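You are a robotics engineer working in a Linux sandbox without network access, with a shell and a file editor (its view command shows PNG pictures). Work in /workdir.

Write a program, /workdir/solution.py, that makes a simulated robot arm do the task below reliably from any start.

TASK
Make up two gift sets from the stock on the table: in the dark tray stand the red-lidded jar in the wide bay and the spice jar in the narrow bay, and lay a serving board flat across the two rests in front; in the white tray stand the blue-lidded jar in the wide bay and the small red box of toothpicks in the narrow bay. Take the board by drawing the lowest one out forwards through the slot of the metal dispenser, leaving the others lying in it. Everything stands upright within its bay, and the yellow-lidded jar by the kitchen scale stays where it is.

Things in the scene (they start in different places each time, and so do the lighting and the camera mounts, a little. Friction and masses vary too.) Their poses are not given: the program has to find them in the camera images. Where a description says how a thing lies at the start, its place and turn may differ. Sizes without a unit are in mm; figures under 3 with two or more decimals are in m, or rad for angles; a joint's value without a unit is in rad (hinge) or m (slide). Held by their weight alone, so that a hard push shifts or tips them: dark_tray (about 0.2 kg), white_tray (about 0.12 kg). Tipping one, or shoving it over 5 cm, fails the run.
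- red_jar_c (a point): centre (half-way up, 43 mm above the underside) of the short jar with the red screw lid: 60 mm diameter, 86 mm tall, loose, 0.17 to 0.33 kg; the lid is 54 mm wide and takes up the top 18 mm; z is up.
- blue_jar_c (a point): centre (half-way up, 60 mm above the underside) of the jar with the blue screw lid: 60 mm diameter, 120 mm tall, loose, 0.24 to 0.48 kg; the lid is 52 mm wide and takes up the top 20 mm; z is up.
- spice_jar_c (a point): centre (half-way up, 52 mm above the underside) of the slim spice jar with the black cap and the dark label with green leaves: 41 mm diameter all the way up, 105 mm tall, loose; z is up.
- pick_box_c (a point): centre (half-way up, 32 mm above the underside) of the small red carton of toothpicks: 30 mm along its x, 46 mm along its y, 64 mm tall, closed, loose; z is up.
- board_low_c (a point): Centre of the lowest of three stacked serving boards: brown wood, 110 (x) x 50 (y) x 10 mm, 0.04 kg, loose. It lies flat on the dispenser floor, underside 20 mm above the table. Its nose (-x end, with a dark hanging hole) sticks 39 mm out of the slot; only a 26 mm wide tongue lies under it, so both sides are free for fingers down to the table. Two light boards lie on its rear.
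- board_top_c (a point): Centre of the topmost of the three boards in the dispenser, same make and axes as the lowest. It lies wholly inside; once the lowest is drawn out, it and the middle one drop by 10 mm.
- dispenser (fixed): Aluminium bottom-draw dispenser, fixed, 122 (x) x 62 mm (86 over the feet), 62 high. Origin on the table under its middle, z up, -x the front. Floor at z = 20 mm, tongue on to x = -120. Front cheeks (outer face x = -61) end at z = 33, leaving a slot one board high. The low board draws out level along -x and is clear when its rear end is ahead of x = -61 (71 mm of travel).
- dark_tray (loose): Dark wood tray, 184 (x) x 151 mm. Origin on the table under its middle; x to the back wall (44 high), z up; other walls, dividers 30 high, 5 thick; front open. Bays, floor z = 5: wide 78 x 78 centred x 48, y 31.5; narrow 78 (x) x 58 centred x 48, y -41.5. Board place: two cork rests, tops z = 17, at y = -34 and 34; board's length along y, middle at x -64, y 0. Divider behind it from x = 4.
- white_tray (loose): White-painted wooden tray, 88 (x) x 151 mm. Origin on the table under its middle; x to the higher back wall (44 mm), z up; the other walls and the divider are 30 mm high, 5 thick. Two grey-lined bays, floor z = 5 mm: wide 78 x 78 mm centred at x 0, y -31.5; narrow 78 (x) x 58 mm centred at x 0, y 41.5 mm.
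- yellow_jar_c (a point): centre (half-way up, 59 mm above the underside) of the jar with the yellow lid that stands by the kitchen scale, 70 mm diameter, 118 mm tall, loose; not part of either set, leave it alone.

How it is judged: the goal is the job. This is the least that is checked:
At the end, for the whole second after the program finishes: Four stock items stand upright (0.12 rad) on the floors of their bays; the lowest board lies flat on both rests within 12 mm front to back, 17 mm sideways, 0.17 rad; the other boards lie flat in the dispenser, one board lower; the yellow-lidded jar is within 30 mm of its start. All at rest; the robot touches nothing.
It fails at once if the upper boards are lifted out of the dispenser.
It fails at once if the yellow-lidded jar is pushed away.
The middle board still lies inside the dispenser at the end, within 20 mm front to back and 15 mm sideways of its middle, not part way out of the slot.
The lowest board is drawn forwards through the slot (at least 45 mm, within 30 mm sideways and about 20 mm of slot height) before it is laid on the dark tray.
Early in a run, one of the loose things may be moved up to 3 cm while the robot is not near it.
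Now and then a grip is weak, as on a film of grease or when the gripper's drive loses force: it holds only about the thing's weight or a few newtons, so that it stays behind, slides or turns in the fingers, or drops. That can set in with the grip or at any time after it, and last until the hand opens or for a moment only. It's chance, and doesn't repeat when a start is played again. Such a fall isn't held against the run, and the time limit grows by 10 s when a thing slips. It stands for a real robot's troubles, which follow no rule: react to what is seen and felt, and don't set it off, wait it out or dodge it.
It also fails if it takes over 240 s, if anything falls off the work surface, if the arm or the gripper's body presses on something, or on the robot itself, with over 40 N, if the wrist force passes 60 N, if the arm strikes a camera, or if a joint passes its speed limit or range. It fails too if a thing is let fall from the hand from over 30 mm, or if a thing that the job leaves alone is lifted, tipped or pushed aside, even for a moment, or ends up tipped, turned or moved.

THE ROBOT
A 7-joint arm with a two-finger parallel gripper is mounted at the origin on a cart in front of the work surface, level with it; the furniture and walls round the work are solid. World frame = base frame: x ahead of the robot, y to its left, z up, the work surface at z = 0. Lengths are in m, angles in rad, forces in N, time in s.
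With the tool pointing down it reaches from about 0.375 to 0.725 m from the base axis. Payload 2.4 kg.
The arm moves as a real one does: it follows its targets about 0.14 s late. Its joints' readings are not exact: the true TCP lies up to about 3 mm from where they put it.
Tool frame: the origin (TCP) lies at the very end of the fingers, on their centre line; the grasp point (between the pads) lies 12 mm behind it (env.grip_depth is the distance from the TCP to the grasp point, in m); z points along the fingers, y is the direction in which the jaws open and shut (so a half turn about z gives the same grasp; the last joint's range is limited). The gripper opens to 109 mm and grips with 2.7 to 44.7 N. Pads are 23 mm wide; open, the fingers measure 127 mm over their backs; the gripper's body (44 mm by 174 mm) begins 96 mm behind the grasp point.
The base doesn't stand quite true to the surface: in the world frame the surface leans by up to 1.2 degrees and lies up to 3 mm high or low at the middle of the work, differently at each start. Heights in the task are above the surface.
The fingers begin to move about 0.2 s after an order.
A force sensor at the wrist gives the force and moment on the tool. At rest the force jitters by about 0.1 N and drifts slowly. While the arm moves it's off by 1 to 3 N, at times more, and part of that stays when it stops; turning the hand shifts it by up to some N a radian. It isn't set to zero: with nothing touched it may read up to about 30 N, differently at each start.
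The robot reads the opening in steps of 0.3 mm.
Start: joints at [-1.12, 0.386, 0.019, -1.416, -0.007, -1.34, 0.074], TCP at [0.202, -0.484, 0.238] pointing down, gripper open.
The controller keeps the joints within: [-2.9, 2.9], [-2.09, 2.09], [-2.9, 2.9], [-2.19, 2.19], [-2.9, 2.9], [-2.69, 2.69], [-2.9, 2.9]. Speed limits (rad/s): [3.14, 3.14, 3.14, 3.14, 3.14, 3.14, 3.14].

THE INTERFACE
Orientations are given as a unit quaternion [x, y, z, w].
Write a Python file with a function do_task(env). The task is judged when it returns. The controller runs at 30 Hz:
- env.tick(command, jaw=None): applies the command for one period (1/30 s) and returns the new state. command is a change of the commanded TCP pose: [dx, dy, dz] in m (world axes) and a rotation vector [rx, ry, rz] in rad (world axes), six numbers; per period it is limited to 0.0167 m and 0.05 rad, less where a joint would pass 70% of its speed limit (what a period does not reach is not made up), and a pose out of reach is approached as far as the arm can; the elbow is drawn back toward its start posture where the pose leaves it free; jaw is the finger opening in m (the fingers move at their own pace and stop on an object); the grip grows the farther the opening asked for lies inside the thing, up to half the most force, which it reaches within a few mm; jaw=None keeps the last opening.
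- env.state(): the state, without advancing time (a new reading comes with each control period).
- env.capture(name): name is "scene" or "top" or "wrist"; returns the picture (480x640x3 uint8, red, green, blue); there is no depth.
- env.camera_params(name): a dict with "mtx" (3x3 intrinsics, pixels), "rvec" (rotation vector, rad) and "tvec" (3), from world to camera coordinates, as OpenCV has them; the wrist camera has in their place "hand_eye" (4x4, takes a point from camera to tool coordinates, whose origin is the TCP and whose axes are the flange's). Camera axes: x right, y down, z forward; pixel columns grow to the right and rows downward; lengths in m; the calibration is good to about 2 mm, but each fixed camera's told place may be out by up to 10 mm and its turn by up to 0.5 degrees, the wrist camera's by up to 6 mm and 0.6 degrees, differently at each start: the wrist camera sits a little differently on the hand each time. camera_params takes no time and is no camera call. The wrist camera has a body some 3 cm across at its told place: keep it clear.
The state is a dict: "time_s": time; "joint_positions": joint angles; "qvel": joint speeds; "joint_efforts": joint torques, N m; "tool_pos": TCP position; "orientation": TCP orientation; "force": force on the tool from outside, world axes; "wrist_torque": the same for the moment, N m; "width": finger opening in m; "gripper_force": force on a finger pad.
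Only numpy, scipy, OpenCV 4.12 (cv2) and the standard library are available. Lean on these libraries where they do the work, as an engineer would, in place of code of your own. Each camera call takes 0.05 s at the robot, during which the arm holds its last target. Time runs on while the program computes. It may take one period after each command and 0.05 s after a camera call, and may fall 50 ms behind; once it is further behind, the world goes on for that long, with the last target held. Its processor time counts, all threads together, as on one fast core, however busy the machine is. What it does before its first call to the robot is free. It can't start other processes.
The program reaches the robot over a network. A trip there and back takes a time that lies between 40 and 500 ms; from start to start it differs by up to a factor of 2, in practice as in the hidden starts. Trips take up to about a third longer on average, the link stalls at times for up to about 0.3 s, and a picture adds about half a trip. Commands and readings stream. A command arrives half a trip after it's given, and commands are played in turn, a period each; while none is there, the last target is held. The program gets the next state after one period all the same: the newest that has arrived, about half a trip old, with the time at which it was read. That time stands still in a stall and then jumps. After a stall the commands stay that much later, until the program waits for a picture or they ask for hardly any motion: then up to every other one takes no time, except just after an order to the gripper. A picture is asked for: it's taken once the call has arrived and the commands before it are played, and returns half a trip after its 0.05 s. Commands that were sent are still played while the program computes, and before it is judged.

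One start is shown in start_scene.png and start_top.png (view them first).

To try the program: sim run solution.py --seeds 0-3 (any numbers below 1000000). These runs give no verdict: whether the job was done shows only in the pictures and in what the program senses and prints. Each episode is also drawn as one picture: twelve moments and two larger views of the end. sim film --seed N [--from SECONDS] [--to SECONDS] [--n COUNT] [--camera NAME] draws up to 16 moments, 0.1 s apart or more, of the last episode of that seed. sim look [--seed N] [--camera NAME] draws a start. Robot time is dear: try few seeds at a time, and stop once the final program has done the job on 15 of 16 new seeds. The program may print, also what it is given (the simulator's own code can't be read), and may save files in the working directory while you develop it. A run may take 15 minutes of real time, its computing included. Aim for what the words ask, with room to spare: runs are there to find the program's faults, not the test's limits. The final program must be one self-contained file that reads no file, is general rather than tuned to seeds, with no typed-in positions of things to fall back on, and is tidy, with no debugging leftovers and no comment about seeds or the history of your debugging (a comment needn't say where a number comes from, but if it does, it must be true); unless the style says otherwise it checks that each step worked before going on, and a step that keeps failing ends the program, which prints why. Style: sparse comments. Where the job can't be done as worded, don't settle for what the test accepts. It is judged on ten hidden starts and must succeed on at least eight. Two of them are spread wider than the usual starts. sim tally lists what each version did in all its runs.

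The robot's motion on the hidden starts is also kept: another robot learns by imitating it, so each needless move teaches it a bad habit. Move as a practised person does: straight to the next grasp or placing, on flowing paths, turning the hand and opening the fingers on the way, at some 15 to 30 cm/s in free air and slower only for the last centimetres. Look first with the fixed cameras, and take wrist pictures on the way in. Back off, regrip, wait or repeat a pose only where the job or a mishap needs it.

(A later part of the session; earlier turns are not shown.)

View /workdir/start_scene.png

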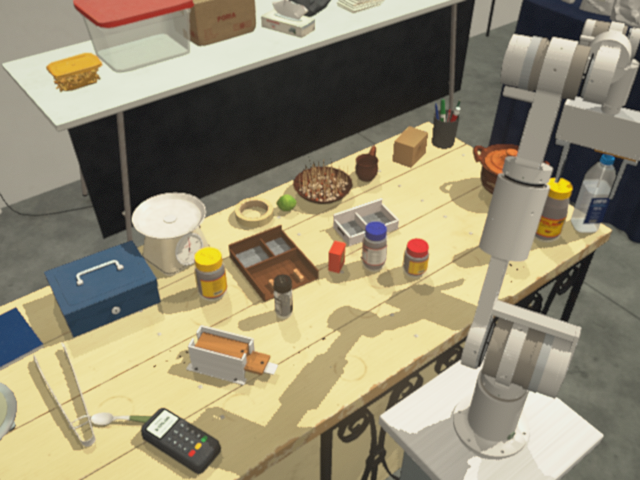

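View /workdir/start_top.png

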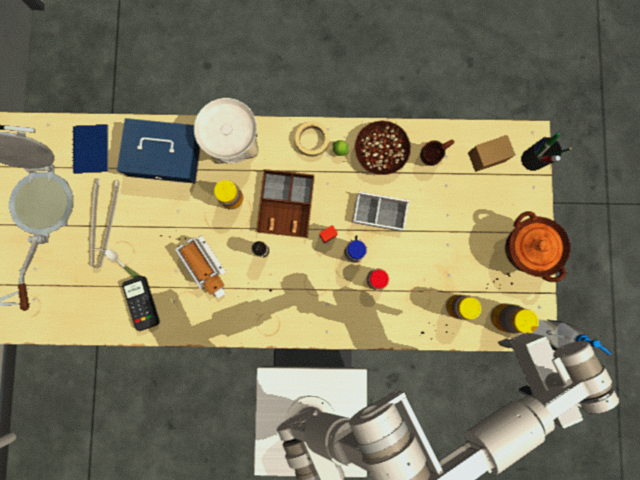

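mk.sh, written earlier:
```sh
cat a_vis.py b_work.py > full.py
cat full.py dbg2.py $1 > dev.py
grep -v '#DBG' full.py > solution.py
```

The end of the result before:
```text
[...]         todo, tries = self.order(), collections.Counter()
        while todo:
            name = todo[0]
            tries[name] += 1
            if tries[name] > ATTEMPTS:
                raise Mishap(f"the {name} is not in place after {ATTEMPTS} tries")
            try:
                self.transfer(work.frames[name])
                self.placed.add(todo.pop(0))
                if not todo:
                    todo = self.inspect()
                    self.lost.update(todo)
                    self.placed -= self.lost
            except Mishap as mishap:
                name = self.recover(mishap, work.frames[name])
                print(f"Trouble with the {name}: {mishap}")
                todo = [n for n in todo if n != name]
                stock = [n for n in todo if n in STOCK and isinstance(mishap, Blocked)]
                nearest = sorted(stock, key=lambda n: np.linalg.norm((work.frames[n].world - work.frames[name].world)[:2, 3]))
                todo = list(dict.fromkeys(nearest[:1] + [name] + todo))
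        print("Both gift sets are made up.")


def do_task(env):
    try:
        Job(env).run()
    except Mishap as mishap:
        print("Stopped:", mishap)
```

```bash
cd /workdir; cat mk.sh; cat -n b_work.py
```

```bash
cd /workdir; sim tally | tail -40
```

```text
cat a_vis.py b_work.py > full.py
cat full.py dbg2.py $1 > dev.py
grep -v '#DBG' full.py > solution.py
     1	UNPLACED = (30, 30, 0.8, 2, 2, 200)
     2	STOCK = ("red jar", "blue jar", "spice jar", "toothpick box")
     3	SEEN = 0.45
     4	
     5	
     6	def upright(T):
     7	    return T[2, 2] > 0.75
     8	
     9	
    10	def attitudes(body):
    11	    """Ways a thing can rest on a level surface, with its middle over the origin."""
    12	    half = np.arange(8) * np.pi / 8
    13	    if body.name == "board":
    14	        turns = [pose(yaw=yaw) for yaw in half]
    15	    elif body.round[0]:
    16	        turns = [pose()] + [pose(yaw=yaw, pitch=np.pi / 2) for yaw in np.arange(16) * np.pi / 8]
    17	    else:
    18	        sides = pose(), pose(pitch=np.pi / 2), pose(roll=np.pi / 2)
    19	        turns = [pose(yaw=yaw) @ side for side in sides for yaw in half]
    20	    return [pose((0, 0, abs(T[2, :3]) @ body.size / 2)) @ T @ pose(-body.middle) for T in turns]
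    21	
    22	
    23	class Workplace(Scene):
    24	    """The things of this job, found with the top camera and followed with the wrist camera."""
    25	
    26	    def __init__(self, params):
    27	        super().__init__()
    28	        self.table = self.add("table", None, np.eye(4), (0, 0, 6, 12, 12, 0))
    29	        self.tool = self.add("tool", None, np.eye(4), np.zeros(6))
    30	        self.hand = self.add("hand", self.tool, np.eye(4), np.zeros(6))
    31	        self.grip = self.add("grip", self.tool, np.eye(4), np.zeros(6))
    32	        top, wrist = params("top"), params("wrist")
    33	        seat = inv(screw(np.r_[np.ravel(top["tvec"]), np.ravel(top["rvec"])]))
    34	        self.add("top", None, seat, (6, 6, 25, 5, 5, 5)).mtx = np.array(top["mtx"])
    35	        self.add("wrist", self.tool, np.array(wrist["hand_eye"]), (4, 4, 4, 6, 6, 6)).mtx = np.array(wrist["mtx"])
    36	        self.calibrated = False
    37	
    38	    def picture(self, name, image, state):
    39	        self.tool.local = tool_pose(state)
    40	        self.reset(self.tool, (1, 1, 0.7, 4, 4, 4))
    41	        self.hand.shape(finger_parts(state["width"]))
    42	        picture = Picture(image, self.frames[name], self.table, self.fits)
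    43	        if name == "wrist" and not self.calibrated:
    44	            self.calibrated = self.calibrate(picture)
    45	        return picture
    46	
    47	    def calibrate(self, picture):
    48	        """Finds the wrist camera's seat from the finger pads."""
    49	        camera = picture.camera
    50	        y = self.hand.lo[0, 1]
    51	        pad = grid(np.linspace(-0.011, 0.011, 8), np.linspace(-0.057, -0.001, 16), y)[:, [0, 2, 1]]
    52	        pads = apply(self.hand.world, np.vstack([pad, pad * (1, -1, 1)]))
    53	        shifts = grid(*[np.arange(-9, 10) * MM] * 2)
    54	        uv = picture.project(pads - (shifts @ camera.world[:3, :3].T)[:, None])
    55	        shift = shifts[picture.fit(BLACK, uv).mean(1).argmax()]
    56	        return self.refine(picture, [self.hand], camera.local @ pose(shift), (8, 4, 3), camera)
    57	
    58	    def group(self, name):
    59	        """A thing together with those that lie in it."""
    60	        body = self.frames[name]
    61	        return [body] + [b for b in self.bodies() if b.parent is body]
    62	
    63	    def on_table(self, body):
    64	        return inv(self.table.world) @ body.world
    65	
    66	    def obstacles(self, *but):
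    67	        return [b for b in self.bodies() if self.table in b.chain() and b.name not in but]
    68	
    69	    def spots(self, picture, colour, height, step):
    70	        """Places in and around the arm's reach where a picture shows a colour."""
    71	        spots = grid(np.arange(0.18, 0.8, step), np.arange(-0.65, 0.65, step))
    72	        spots = spots[abs(np.hypot(*spots.T[:2]) - 0.54) < 0.26]
    73	        uv = picture.project(apply(self.table.world, spots + (0, 0, height)))
    74	        return spots[picture.fit(CLASSES.index(colour), uv) > 0.35]
    75	
    76	    def bare_spots(self, picture):
    77	        """Places in easy reach around which a picture shows only the table and things that are known."""
    78	        spots = grid(np.arange(0.36, 0.62, 0.03), np.arange(-0.4, 0.4, 0.03))
    79	        spots = spots[abs(np.hypot(*spots.T[:2]) - 0.51) < 0.1]
    80	        around = apply(self.table.world, (spots[:, None] + grid(*[np.linspace(-0.07, 0.07, 7)] * 2)).reshape(-1, 3))
    81	        known = cast([b for b in self.obstacles() if b.name in STOCK], picture.eye, unit(around - picture.eye))[2] >= 0
    82	        bare = np.maximum(picture.fit(TABLE, picture.project(around)) > 0.2, known)
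    83	        return spots[bare.reshape(len(spots), -1).mean(1) > 0.85]
    84	
    85	    def find(self, picture, name, spots, yaws):
    86	        """Puts a thing at the best of the spots and yaws; tells whether it is really there."""
    87	        if not len(spots):
    88	            return False
    89	        group = self.group(name)
    90	        scores = self.survey(picture, group, [pose(yaw=yaw) for yaw in yaws], spots)
    91	        i, k = np.unravel_index(scores.argmax(), scores.shape)
    92	        group[0].local = pose(spots[k], yaws[i])
    93	        score, group[0].local = self.search(picture, group, 0.012, 0.1 * (len(yaws) > 1))
    94	        self.refine(picture, group, reaches=(2, 2))
    95	        self.loosen(group[0], (3, 3, 0, 0, 0, 30 * (len(yaws) > 1)))
    96	        log(f"find {name} {score:.2f} {scores.max():.2f} {group[0].local[:2,3]} {heading(group[0].local):.2f}")  #DBG
    97	        return score > SEEN and scores.max() > 0.15
    98	
    99	    def find_all(self, picture):
   100	        facing = np.arange(-1.2, 1.21, 0.12)
   101	        for name, colour, height, step, yaws in (
   102	                ("dark tray", "wood", 0.02, 0.012, facing), ("white tray", "liner", 0.02, 0.008, facing),
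   103	                ("dispenser", "board", 0.05, 0.008, np.arange(-1.2, 2, 0.12)),
   104	                ("red jar", "red", 0.086, 0.006, [0]), ("blue jar", "blue", 0.12, 0.006, [0]),
   105	                ("spice jar", "black", 0.1, 0.005, [0]),
   106	                ("toothpick box", "carton", 0.064, 0.005, np.arange(0, np.pi, 0.26))):
   107	            body = self.add(name, self.table, np.eye(4), UNPLACED, MODELS[name])
   108	            if name == "dispenser":
   109	                self.add("board", body, pose((-0.045, 0, 0.02)), (2, 1, 0.2, 0, 0, 8), MODELS["board"])
   110	                self.add("stack", body, pose((0, 0, 0.03)), (1.5, 1, 0.3, 0, 0, 8), MODELS["stack"])
   111	            if not self.find(picture, name, self.spots(picture, colour, height, step), yaws):
   112	                raise Mishap(f"the {name} is not in sight")
   113	        # Every yellow lid marks a tall jar to keep clear of.
   114	        spots = self.spots(picture, "yellow", 0.118, 0.008)
   115	        for n in range(4):
   116	            jar = self.add(f"yellow jar {n}", self.table, np.eye(4), UNPLACED, MODELS["yellow jar"])
   117	            if not self.find(picture, jar.name, spots, [0]):
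   118	                jar.parts = []
   119	                break
   120	            spots = spots[np.linalg.norm(spots - jar.local[:3, 3], axis=1) > 0.06]
   121	
   122	    def track(self, picture, name, wanted=False):
   123	        """Updates a thing that stands on the table; unless it is wanted, only from a good view."""
   124	        group = self.group(name)
   125	        body = group[0]
   126	        if self.score(picture, group)[1] < (0.25 if wanted else 0.75):
   127	            return False
   128	        turns = not body.round[0]
   129	        score, found = self.search(picture, group, 0.045, 0.2 * turns)
   130	        log(f"   track {name} {score:.2f} jump {(found[:2,3]-body.local[:2,3])*1e3}")  #DBG
   131	        if score < SEEN:
   132	            return False
   133	        doubt = 2.5 * np.sqrt(self.cov[body.slot, body.slot]) + np.array((5, 5, 5, 80, 80, 80)) * MM
   134	        moved = (abs(unscrew(inv(body.local) @ found)) > doubt).any()
   135	        self.loosen(body, np.array((1, 1, 0, 0, 0, 5 * turns)) * (25 if moved else 1))
   136	        ok = self.refine(picture, group, found, least=0.4 if wanted else 0.7)  #DBG
   137	        log(f"      moved {moved} agree {self.agreement:.2f} at {body.local[:3,3]*1e3} {heading(body.local):.3f}"); return ok  #DBG
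   138	        return self.refine(picture, group, found, least=0.4 if wanted else 0.7)
   139	
   140	    def confirm(self, picture, body):
   141	        """Tells whether a thing is seen about where it is believed to be."""
   142	        score, share = self.score(picture, [body])
   143	        reaches = (7, 4, 3) if picture.camera.name == "wrist" else (3, 2)
   144	        ok = share > 0.6 and score > SEEN and self.refine(picture, [body], reaches=reaches, least=0.5)  #DBG
   145	        share > 0.6 and log(f"   confirm {body.name} {picture.camera.name} {score:.2f} {self.agreement:.2f}"); return ok  #DBG
   146	        return share > 0.6 and score > SEEN and self.refine(picture, [body], reaches=reaches, least=0.5)
   147	
   148	    def blobs(self, picture, body):
   149	        """Rays to the largest patches of a thing's colour that no other known thing accounts for."""
   150	        key = body.colour[0]
   151	        fit = self.fits[key] - (body.name == "board") * self.fits[WOOD]
   152	        mask = cv2.morphologyEx((fit[picture.code] > 0.5).astype(np.uint8), cv2.MORPH_OPEN, np.ones((3, 3)))
   153	        _, _, stats, centres = cv2.connectedComponentsWithStats(mask)
   154	        rays = picture.rays(centres[1:])
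   155	        reach = (picture.eye[2] - 0.03) / -np.minimum(rays[:, 2], -0.1)
   156	        area = stats[1:, cv2.CC_STAT_AREA] * (reach / picture.camera.mtx[0, 0]) ** 2
   157	        ground = picture.eye + rays * reach[:, None]
   158	        others = [b for b in self.bodies() if b is not body]
   159	        _, colour, owner = cast(others, picture.eye, rays)
   160	        keep = ((area > 1.5e-4) & (area < 0.012) & (colour != key) & (owner != others.index(self.hand))
   161	                & (abs(np.hypot(*ground.T[:2]) - 0.54) < 0.26) & (ground[:, 0] > 0.2))
   162	        return rays[keep][np.argsort(-area[keep])[:4]]
   163	
   164	    def ground(self, points, margin, highest, *but):
   165	        """Height of the tray or dispenser part, up to highest, that lies under or near each point."""
   166	        gaps = (b.gaps(points) for b in self.obstacles(*but))
   167	        return np.max([np.where((distance < margin) & (tops < highest + 0.003), tops, 0).max(1)
   168	                       for distance, tops in gaps], axis=0)
   169	
   170	    def rested(self, body, T, eye, highest):
   171	        """The pose T, moved along the line of sight until the thing lies on what is under it."""
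   172	        inner = body.middle + body.size * np.array(list(itertools.product(np.linspace(-0.3, 0.3, 4), repeat=3)))
   173	        sight = apply(T, body.middle) - eye
   174	        gap = self.ground(apply(T, inner), 0.006, highest, body.name).max() - apply(T, body.corners)[:, 2].min()
   175	        return pose(sight * gap / sight[2]) @ T
   176	
   177	    def candidates(self, picture, body):
   178	        """The likeliest resting poses of a thing, from the patches of its colour and from where it was."""
   179	        last, to_table = body.local, inv(self.table.world)
   180	        eye, key = apply(to_table, picture.eye), (body.lo[0] + body.hi[0]) / 2
   181	        trials = [(last, 0.04)]
   182	        for ray in self.blobs(picture, body) @ to_table[:3, :3].T:
   183	            for attitude in attitudes(body):
   184	                mark = apply(attitude, key)
   185	                trials.append((pose(eye + ray * (mark[2] - eye[2]) / ray[2] - mark) @ attitude, 0.018))
   186	        results = []
   187	        for T, reach in trials:
   188	            body.local = self.rested(body, T, eye, 0.017)
   189	            if self.score(picture, [body])[1] > 0.3:
   190	                turn = 0 if body.round[0] and upright(body.local) else 0.1
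   191	                results.append(self.search(picture, [body], reach, turn))
   192	        body.local = last
   193	        starts = [start for _, start in sorted(results, key=lambda r: -r[0])[:4]]
   194	        if body.name == "board":
   195	            starts += [start @ pose((x, 0, 0)) for start in starts[:2] for x in (-0.024, -0.012, 0.012, 0.024)]
   196	        return [self.rested(body, start, eye, 0.03) for start in starts] + [last]
   197	
   198	    def locate(self, picture, body):
   199	        """Finds a thing wherever and however it has come to rest; lying level is likelier than leaning."""
   200	        last, saved, best = body.local, self.save(), (SEEN, None)
   201	        reaches = (10, 6, 4, 3) if picture.camera.name == "wrist" else (3, 2)
   202	        for start, level in itertools.product(self.candidates(picture, body), (True, False)):
   203	            body.local, vertical = start, abs(start[2, :3])
   204	            self.reset(body, np.r_[15 - 13.5 * vertical * level, 150 - 140 * (1 - vertical) * level])
   205	            if self.refine(picture, [body], reaches=reaches):
   206	                support = self.support(picture, body) if body.name == "board" else self.agreement
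   207	                score = self.score(picture, [body])[0] * (0.25 + 0.75 * support) * (1 if level else 0.88)
   208	                score > best[0] and log(f"   locate {body.name} {level} {score:.2f} sup {support:.2f} mid {apply(body.local,body.middle)*1e3} axis {body.local[:3,2]}")  #DBG
   209	                if score > best[0]:
   210	                    best = score, self.save()
   211	            self.restore(saved)
   212	        if best[1]:
   213	            self.restore(best[1])
   214	            if body.name == "toothpick box" and not upright(body.local):
   215	                self.orient_box(picture, body, last[:3, 2])
   216	        return bool(best[1])
   217	
   218	    def orient_box(self, picture, box, last_axis):
   219	        """Tells a lying box's top by the pale emblem on its upper half, or else by how it lay before."""
   220	        face = grid(np.linspace(-0.01, 0.01, 7), np.linspace(-0.02, 0.02, 15))[:, [2, 0, 1]]
   221	        face[:, 0] = box.hi[0, 0] * np.sign(box.local[2, 0])
   222	        pale = 1 - picture.fit(box.colour[0], picture.project(apply(box.world, face + box.middle)))
   223	        marked = abs(box.local[2, 0]) > 0.7 and pale.mean() > 0.25
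   224	        log(f"   emblem {pale.mean():.2f} {pale @ face[:, 2]/pale.sum():.4f}")  #DBG
   225	        if (pale @ face[:, 2] if marked else box.local[:3, 2] @ last_axis) < 0:
   226	            box.local = box.local @ pose(box.middle, roll=np.pi) @ pose(-box.middle)
   227	
   228	    def locate_in_slot(self, picture, board):
   229	        """Looks for the board anywhere along its way out of the dispenser."""
< truncated lines 233-658 >
...5	                options.append((hand_coords(T @ grasp), 0.1, costs[i] + later))
   656	        return hand_pose(self.choose(options, at[3], 0.025)) @ self.in_hand()
   657	
   658	    def order(self):
   659	        """The stock by the shortest way round, the lower thing of each tray first; then the board."""
   660	        frames = self.work.frames
   661	
   662	        def travel(names):
   663	            stops = [self.arm.at[:3]]
   664	            for name in names:
   665	                stops += [frames[name].local[:3, 3], apply(frames[PLACES[name][0]].local, PLACES[name][1])]
   666	            return np.linalg.norm(np.diff(stops + [frames["dispenser"].local[:3, 3]], axis=0), axis=1).sum()
   667	
   668	        orders = [o for o in itertools.permutations(STOCK)
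   669	                  if o.index("red jar") < o.index("spice jar") and o.index("toothpick box") < o.index("blue jar")]
   670	        return [*min(orders, key=travel), "board"]
   671	
   672	    # ---- doing
   673	
   674	    def descend(self, goal, entry, jaw=None):
   675	        """Comes in over a goal, then straight down at least the last stretch of height entry."""
   676	        at = self.arm.at
   677	        over = shifted(goal, up=np.clip(at[2] - goal[2] - 0.03, entry, entry + 0.03))
   678	        far = np.linalg.norm((goal - at)[:2]) > 0.075 or np.linalg.norm((self.arm.unwound(goal) - at)[3:]) > 0.7
   679	        legs = self.route(over, self.arm.jaw) if far else [(over, BRISK)]
   680	        if abs(goal[4] - at[4]) > 0.5:
   681	            self.arm.move(legs)
   682	            self.arm.settle()
   683	            legs = []
   684	        legs += [(shifted(goal, up=0.012), BRISK), (goal, SLOW)]
   685	        self.arm.move(legs, jaw, len(legs), blend=0.33, guard=15)
   686	
   687	    def approach(self, body):
   688	        """Goes to just short of the grasp and takes a close look."""
   689	        arm, work = self.arm, self.work
   690	        q = self.grasp_pose(body, heading(work.frames[PLACES[body.name][0]].local))
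   691	        opening = self.opening(body, q)
   692	        hover = shifted(q, -0.018, self.top(body) - q[2] + 0.035)
   693	        arm.move(self.route(hover, max(opening, arm.jaw)), opening, 1)
   694	        if not self.sees(self.look(), body.name if body.parent is work.table else body.parent.name):
   695	            raise Mishap("it is not where it was")
   696	
   697	    def grasp(self, body, q):
   698	        arm, work = self.arm, self.work
   699	        size = self.span(body, q)
   700	        opening = self.opening(body, q)
   701	        if self.room(q, opening, body.name) < 0.001 or q[2] > self.top(body) - 0.003:
   702	            raise Blocked("there is no room for the fingers")
   703	        arm.jaw, arm.least_width = opening, 0.0
   704	        self.descend(q, self.top(body) - q[2] + 0.015, size - 0.022)
   705	        for regrip in (False, True, True):
   706	            if regrip:
   707	                arm.jaw = size + SPARE_TO_RELEASE
   708	                arm.hold(0.5)
   709	                arm.jaw = size - 0.022
   710	            for _ in range(round(1.7 * RATE)):
   711	                arm.step(arm.target)
   712	                if arm.state["gripper_force"] > FIRM_GRIP:
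   713	                    break
   714	            log(f"grip {body.name} width {arm.state['width']*1e3:.1f} force {arm.state['gripper_force']:.1f} q {q}")  #DBG
   715	            if not -0.011 < arm.state["width"] - size < 0.008:
   716	                break
   717	            if arm.state["gripper_force"] > FIRM_GRIP:
   718	                work.tool.local = work.table.world @ hand_pose(q)
   719	                self.taken_from = work.on_table(body)
   720	                work.attach(body)
   721	                self.held = self.last_held = body
   722	                arm.least_width = size - 0.014
   723	                return
   724	        raise Mishap("the fingers got no firm hold")
   725	
   726	    def check_held(self, picture):
   727	        if self.arm.state["width"] < self.arm.least_width:
   728	            raise Slip(self.arm.state["tool_pos"])
   729	        return self.work.track_held(picture, self.held)
   730	
   731	    def draw(self, board):
   732	        """Pulls the held board level out of the slot until its rear end is seen to be clear."""
   733	        arm, work = self.arm, self.work
   734	        dispenser = work.frames["dispenser"]
   735	        for pull in range(4):
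   736	            rear = apply(inv(dispenser.world) @ board.world, board.corners)[:, 0].max()
   737	            if pull and rear < -0.063:
   738	                work.frames["stack"].local = pose((0, 0, 0.02))
   739	                return
   740	            q = shifted(arm.at, up=0.001 * (not pull))
   741	            out = np.r_[work.on_table(dispenser)[:3, 0] * min(-0.069 - rear, 0), 0, 0, 0]
   742	            arm.move([(q, 0.01), (q + out, 0.12)], guard=25)
   743	            picture = self.look()
   744	            if not self.check_held(picture):
   745	                break
   746	            snap(self, picture)  #DBG
   747	        self.release()
   748	        raise Mishap("it did not come out of the slot")
   749	
   750	    def place(self, body, rise):
   751	        arm, work = self.arm, self.work
   752	        tray = work.frames[PLACES[body.name][0]]
   753	        q = self.place_pose(body, heading(tray.local))
   754	        hover = shifted(q, up=0.055)
   755	        hover[:3] -= work.on_table(tray)[:3, 0] * (0.015 if body.name == "board" else 0.05)
   756	        arm.move(self.route(hover, arm.state["width"], rise))
   757	        for higher in (False, True):
   758	            if higher:
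   759	                arm.move([(shifted(arm.at, up=0.07), BRISK)])
   760	            picture = self.look()
   761	            held = self.check_held(picture)
   762	            if body.name == "board" and (work.on_table(body)[2, 2] < 0.93 if held else higher):
   763	                self.lay_down(body, held)
   764	                raise Mishap("it swung down in the fingers")
   765	            if self.sees(picture, tray.name) and held:
   766	                break
   767	        else:
   768	            raise Mishap(f"it cannot be lined up with the {tray.name}")
   769	        self.set_down(self.place_pose(body, q[3]), 0.04)
   770	
   771	    def set_down(self, q, entry):
   772	        self.descend(q, entry)
   773	        log(f"place {self.held.name} q {q}")  #DBG
   774	        self.work.tool.local = self.work.table.world @ hand_pose(shifted(q, up=-0.0015))
   775	        self.release()
   776	
   777	    def release(self):
   778	        self.work.detach(self.held, (3, 3, 1.5, 10, 10, 30))
   779	        self.held = None
   780	        self.arm.jaw = self.arm.state["width"] + SPARE_TO_RELEASE
   781	        self.arm.hold(0.3)
   782	
   783	    def lay_down(self, board, seen):
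   784	        """Stands a hanging board's low end on bare table and lowers the hand around it until the board lies flat."""
   785	        arm, work = self.arm, self.work
   786	        if not seen:
   787	            work.grip.local = work.grip.local @ pose(pitch=1.3)
   788	        at, T = arm.at, work.on_table(board)
   789	        ends = apply(T, [(-0.055, 0, 0.005), (0.055, 0, 0.005)])
   790	        arm_to_end = ends[ends[:, 2].argmin()] - apply(hand_pose(at), (0, 0, -0.009))
   791	        length = np.linalg.norm(arm_to_end)
   792	        ahead = arm_to_end[:2] @ (np.cos(at[3]), np.sin(at[3]))
   793	        side, slope = (-1 if ahead < -0.02 else 1), np.arctan2(-arm_to_end[2], abs(ahead))
   794	        spot = self.bare_spots[self.spot_costs().argmin()]
   795	        end = shifted(np.r_[spot, at[3], 0, 0], side * length / 2)
   796	        arc = [shifted(end, -side * length * np.cos(a), length * np.sin(a) * 0.96) for a in np.linspace(slope, 0.07, 8)]
   797	        arm.move(self.route(shifted(arc[0], up=0.02), arm.state["width"]))
   798	        arm.move([(q, 0.08) for q in arc], guard=25)
   799	        self.release()
   800	        board.local = pose(spot, at[3])
   801	
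   802	    def stand_up(self, body):
   803	        """Rights a fallen thing with a slanted grasp or, if that cannot be made, lays it where it can."""
   804	        T = self.work.on_table(body)
   805	        q, cost = self.slanted_grasp(body, T)
   806	        log(f"stand_up cost {cost:.2f} q {q}")  #DBG
   807	        if cost < 1:
   808	            rests = [pose(yaw=yaw) for yaw in np.arange(12) * np.pi / 6]
   809	        else:
   810	            axis, middle = T[:3, 2], apply(T, body.middle)
   811	            poses = [self.above_ground(np.r_[middle + along * axis - (0, 0, 0.01), q[3] + turn, 0, 0], body)
   812	                     for along, turn in itertools.product((0, -0.02, 0.02), (0, np.pi))]
   813	            if not body.round[0]:
   814	                poses += [self.above_ground(np.r_[middle - (0, 0, 0.01), q[3] + turn, 0, 0], body)
   815	                          for turn in (-np.pi / 2, np.pi / 2)]
   816	            options = [(p, self.span(body, p) + SPARE_TO_GRASP, 200 * (p[2] + np.linalg.norm(p[:2] - middle[:2]) / 9))
   817	                       for p in poses]
   818	            q = self.choose(options, self.arm.at[3], 0.002, body.name, weight=1500)
   819	            flat = screw(np.r_[0, 0, 0, np.cross(axis, unit(axis * (1, 1, 0)))]) @ pose(-T[:3, 3]) @ T
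   820	            depth = body.size[0] if body.round[0] else body.size[abs(flat[2, :3]).argmax()]
   821	            across = np.pi / 2 - np.arctan2(axis[1], axis[0])
   822	            rests = [pose((0, 0, depth / 2), across + turn) @ flat @ pose(-body.middle) for turn in (0, np.pi)]
   823	        self.grasp(body, q)
   824	        goal = self.free_spot(body, rests)
   825	        self.arm.move(self.route(shifted(hand_coords(goal @ inv(self.in_hand())), up=0.04), self.arm.jaw + 0.02, 0.05))
   826	        self.check_held(self.look())
   827	        self.align()
   828	        self.set_down(shifted(hand_coords(goal @ inv(self.in_hand())), up=0.003), 0.02)
   829	
   830	    def transfer(self, body):
   831	        """Brings one thing to its place, from whatever state it is in."""
   832	        rise = 0.0
   833	        if not self.held:
   834	            if body.name in self.lost:
   835	                self.sight(body)
   836	                for _ in range(3):
   837	                    if upright(self.work.on_table(body)):
   838	                        break
   839	                    self.stand_up(body)
   840	                    self.sight(body)
   841	                if self.in_place(body):
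   842	                    self.checked.add(body.name)
   843	                    return
   844	                if not upright(self.work.on_table(body)):
   845	                    raise Mishap("it will not stand up")
   846	            else:
   847	                self.approach(body)
   848	            in_slot = body.parent is not self.work.table
   849	            q = self.grasp_pose(body, self.arm.at[3])
   850	            # Going straight up this far frees the fingers, should the thing stay behind.
   851	            rise = self.top(body) - q[2] + 0.015
   852	            self.grasp(body, q)
   853	            if in_slot:
   854	                self.draw(body)
   855	        self.place(body, rise)
   856	
   857	    def recover(self, mishap, body):
   858	        """Sorts out the hand and the records after a mishap; returns the thing to be dealt with next."""
   859	        arm, work = self.arm, self.work
   860	        if isinstance(mishap, Slip):
   861	            body, self.held = self.last_held, None
   862	            spot = apply(inv(arm.ground), mishap.place)
   863	            work.detach(body, UNPLACED)
   864	            away = spot - apply(self.taken_from, body.middle)
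   865	            if np.linalg.norm(away[:2]) < body.size[0] * 0.6 + 0.04 and away[2] < body.size[2] / 2 + 0.06:
   866	                body.local = self.taken_from
   867	            else:
   868	                body.local = pose((*spot[:2], 0), heading(body.local))
   869	                self.checked.clear()
   870	        arm.least_width *= bool(self.held)
   871	        if not self.held:
   872	            if arm.jaw < arm.state["width"] and arm.state["gripper_force"] > 1:
   873	                arm.jaw = arm.state["width"] + SPARE_TO_RELEASE
   874	                arm.hold(0.4)
   875	            self.lost.add(body.name)
   876	            self.placed.discard(body.name)
   877	        return body.name
   878	
   879	    def inspect(self):
   880	        """Withdraws and looks over both sets; returns the things not seen to be in place."""
   881	        self.arm.move([(shifted(self.arm.at, up=max(0.17 - self.arm.at[2], 0)), 0.22)])
   882	        for camera in ("wrist", "top"):
   883	            if self.placed - self.checked:
   884	                picture = self.look(camera)
   885	                if camera == "wrist":
   886	                    self.follow(picture)
   887	                self.check_placed(picture)
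   888	                snap(self, picture)  #DBG
   889	        return [name for name in PLACES if name not in self.checked]
   890	
   891	    def run(self):
   892	        arm, work = self.arm, self.work
   893	        picture = work.picture("top", arm.capture("top"), arm.state)
   894	        work.find_all(picture)
   895	        snap(self, picture)  #DBG
   896	        self.bare_spots = work.bare_spots(picture)
   897	        log(f"{len(self.bare_spots)} bare spots")  #DBG
   898	        todo, tries = self.order(), collections.Counter()
   899	        while todo:
   900	            name = todo[0]
   901	            tries[name] += 1
   902	            if tries[name] > ATTEMPTS:
   903	                raise Mishap(f"the {name} is not in place after {ATTEMPTS} tries")
   904	            try:
   905	                self.transfer(work.frames[name])
   906	                self.placed.add(todo.pop(0))
   907	                if not todo:
   908	                    todo = self.inspect()
   909	                    self.lost.update(todo)
   910	                    self.placed -= self.lost
   911	            except Mishap as mishap:
   912	                name = self.recover(mishap, work.frames[name])
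   913	                print(f"Trouble with the {name}: {mishap}")
   914	                todo = [n for n in todo if n != name]
   915	                stock = [n for n in todo if n in STOCK and isinstance(mishap, Blocked)]
   916	                nearest = sorted(stock, key=lambda n: np.linalg.norm((work.frames[n].world - work.frames[name].world)[:2, 3]))
   917	                todo = list(dict.fromkeys(nearest[:1] + [name] + todo))
   918	        print("Both gift sets are made up.")
   919	
   920	
   921	def do_task(env):
   922	    try:
   923	        Job(env).run()
   924	    except Mishap as mishap:
   925	        print("Stopped:", mishap)
```

```text
version 1, probe.py: 2 runs, on seeds 0-1; peak wrist force 0 N, highest fall 0 mm, largest shift of a thing to be left alone 0 mm
version 2, probe2.py: 1 runs, on seeds 0; peak wrist force 2 N, highest fall 0 mm, largest shift of a thing to be left alone 0 mm
version 3, dev.py: 1 runs, on seeds 0; peak wrist force 46 N, highest fall 0 mm, largest shift of a thing to be left alone 1 mm
version 4, dev.py: 2 runs, on seeds 0-1; peak wrist force 9 N, highest fall 2 mm, largest shift of a thing to be left alone 10 mm
version 5, dev.py: 6 runs, on seeds 2-7; peak wrist force 12 N, highest fall 4 mm, largest shift of a thing to be left alone 10 mm
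version 6, dev.py: 1 runs, on seeds 8; peak wrist force 32 N, highest fall 13 mm, largest shift of a thing to be left alone 0 mm
version 7, dev.py: 1 runs, on seeds 8; peak wrist force 63 N, highest fall 21 mm, largest shift of a thing to be left alone 0 mm
version 8, dev.py: 1 runs, on seeds 8; peak wrist force 18 N, highest fall 58 mm, largest shift of a thing to be left alone 10 mm
version 9, dev.py: 6 runs, on seeds 9-14; peak wrist force 37 N, highest fall 2 mm, largest shift of a thing to be left alone 10 mm
version 10, dev.py: 1 runs, on seeds 10; peak wrist force 2 N, highest fall 14 mm, largest shift of a thing to be left alone 10 mm
version 11, dev.py: 1 runs, on seeds 10; peak wrist force 8 N, highest fall 2 mm, largest shift of a thing to be left alone 10 mm
The program as it stands hasn't run.
```

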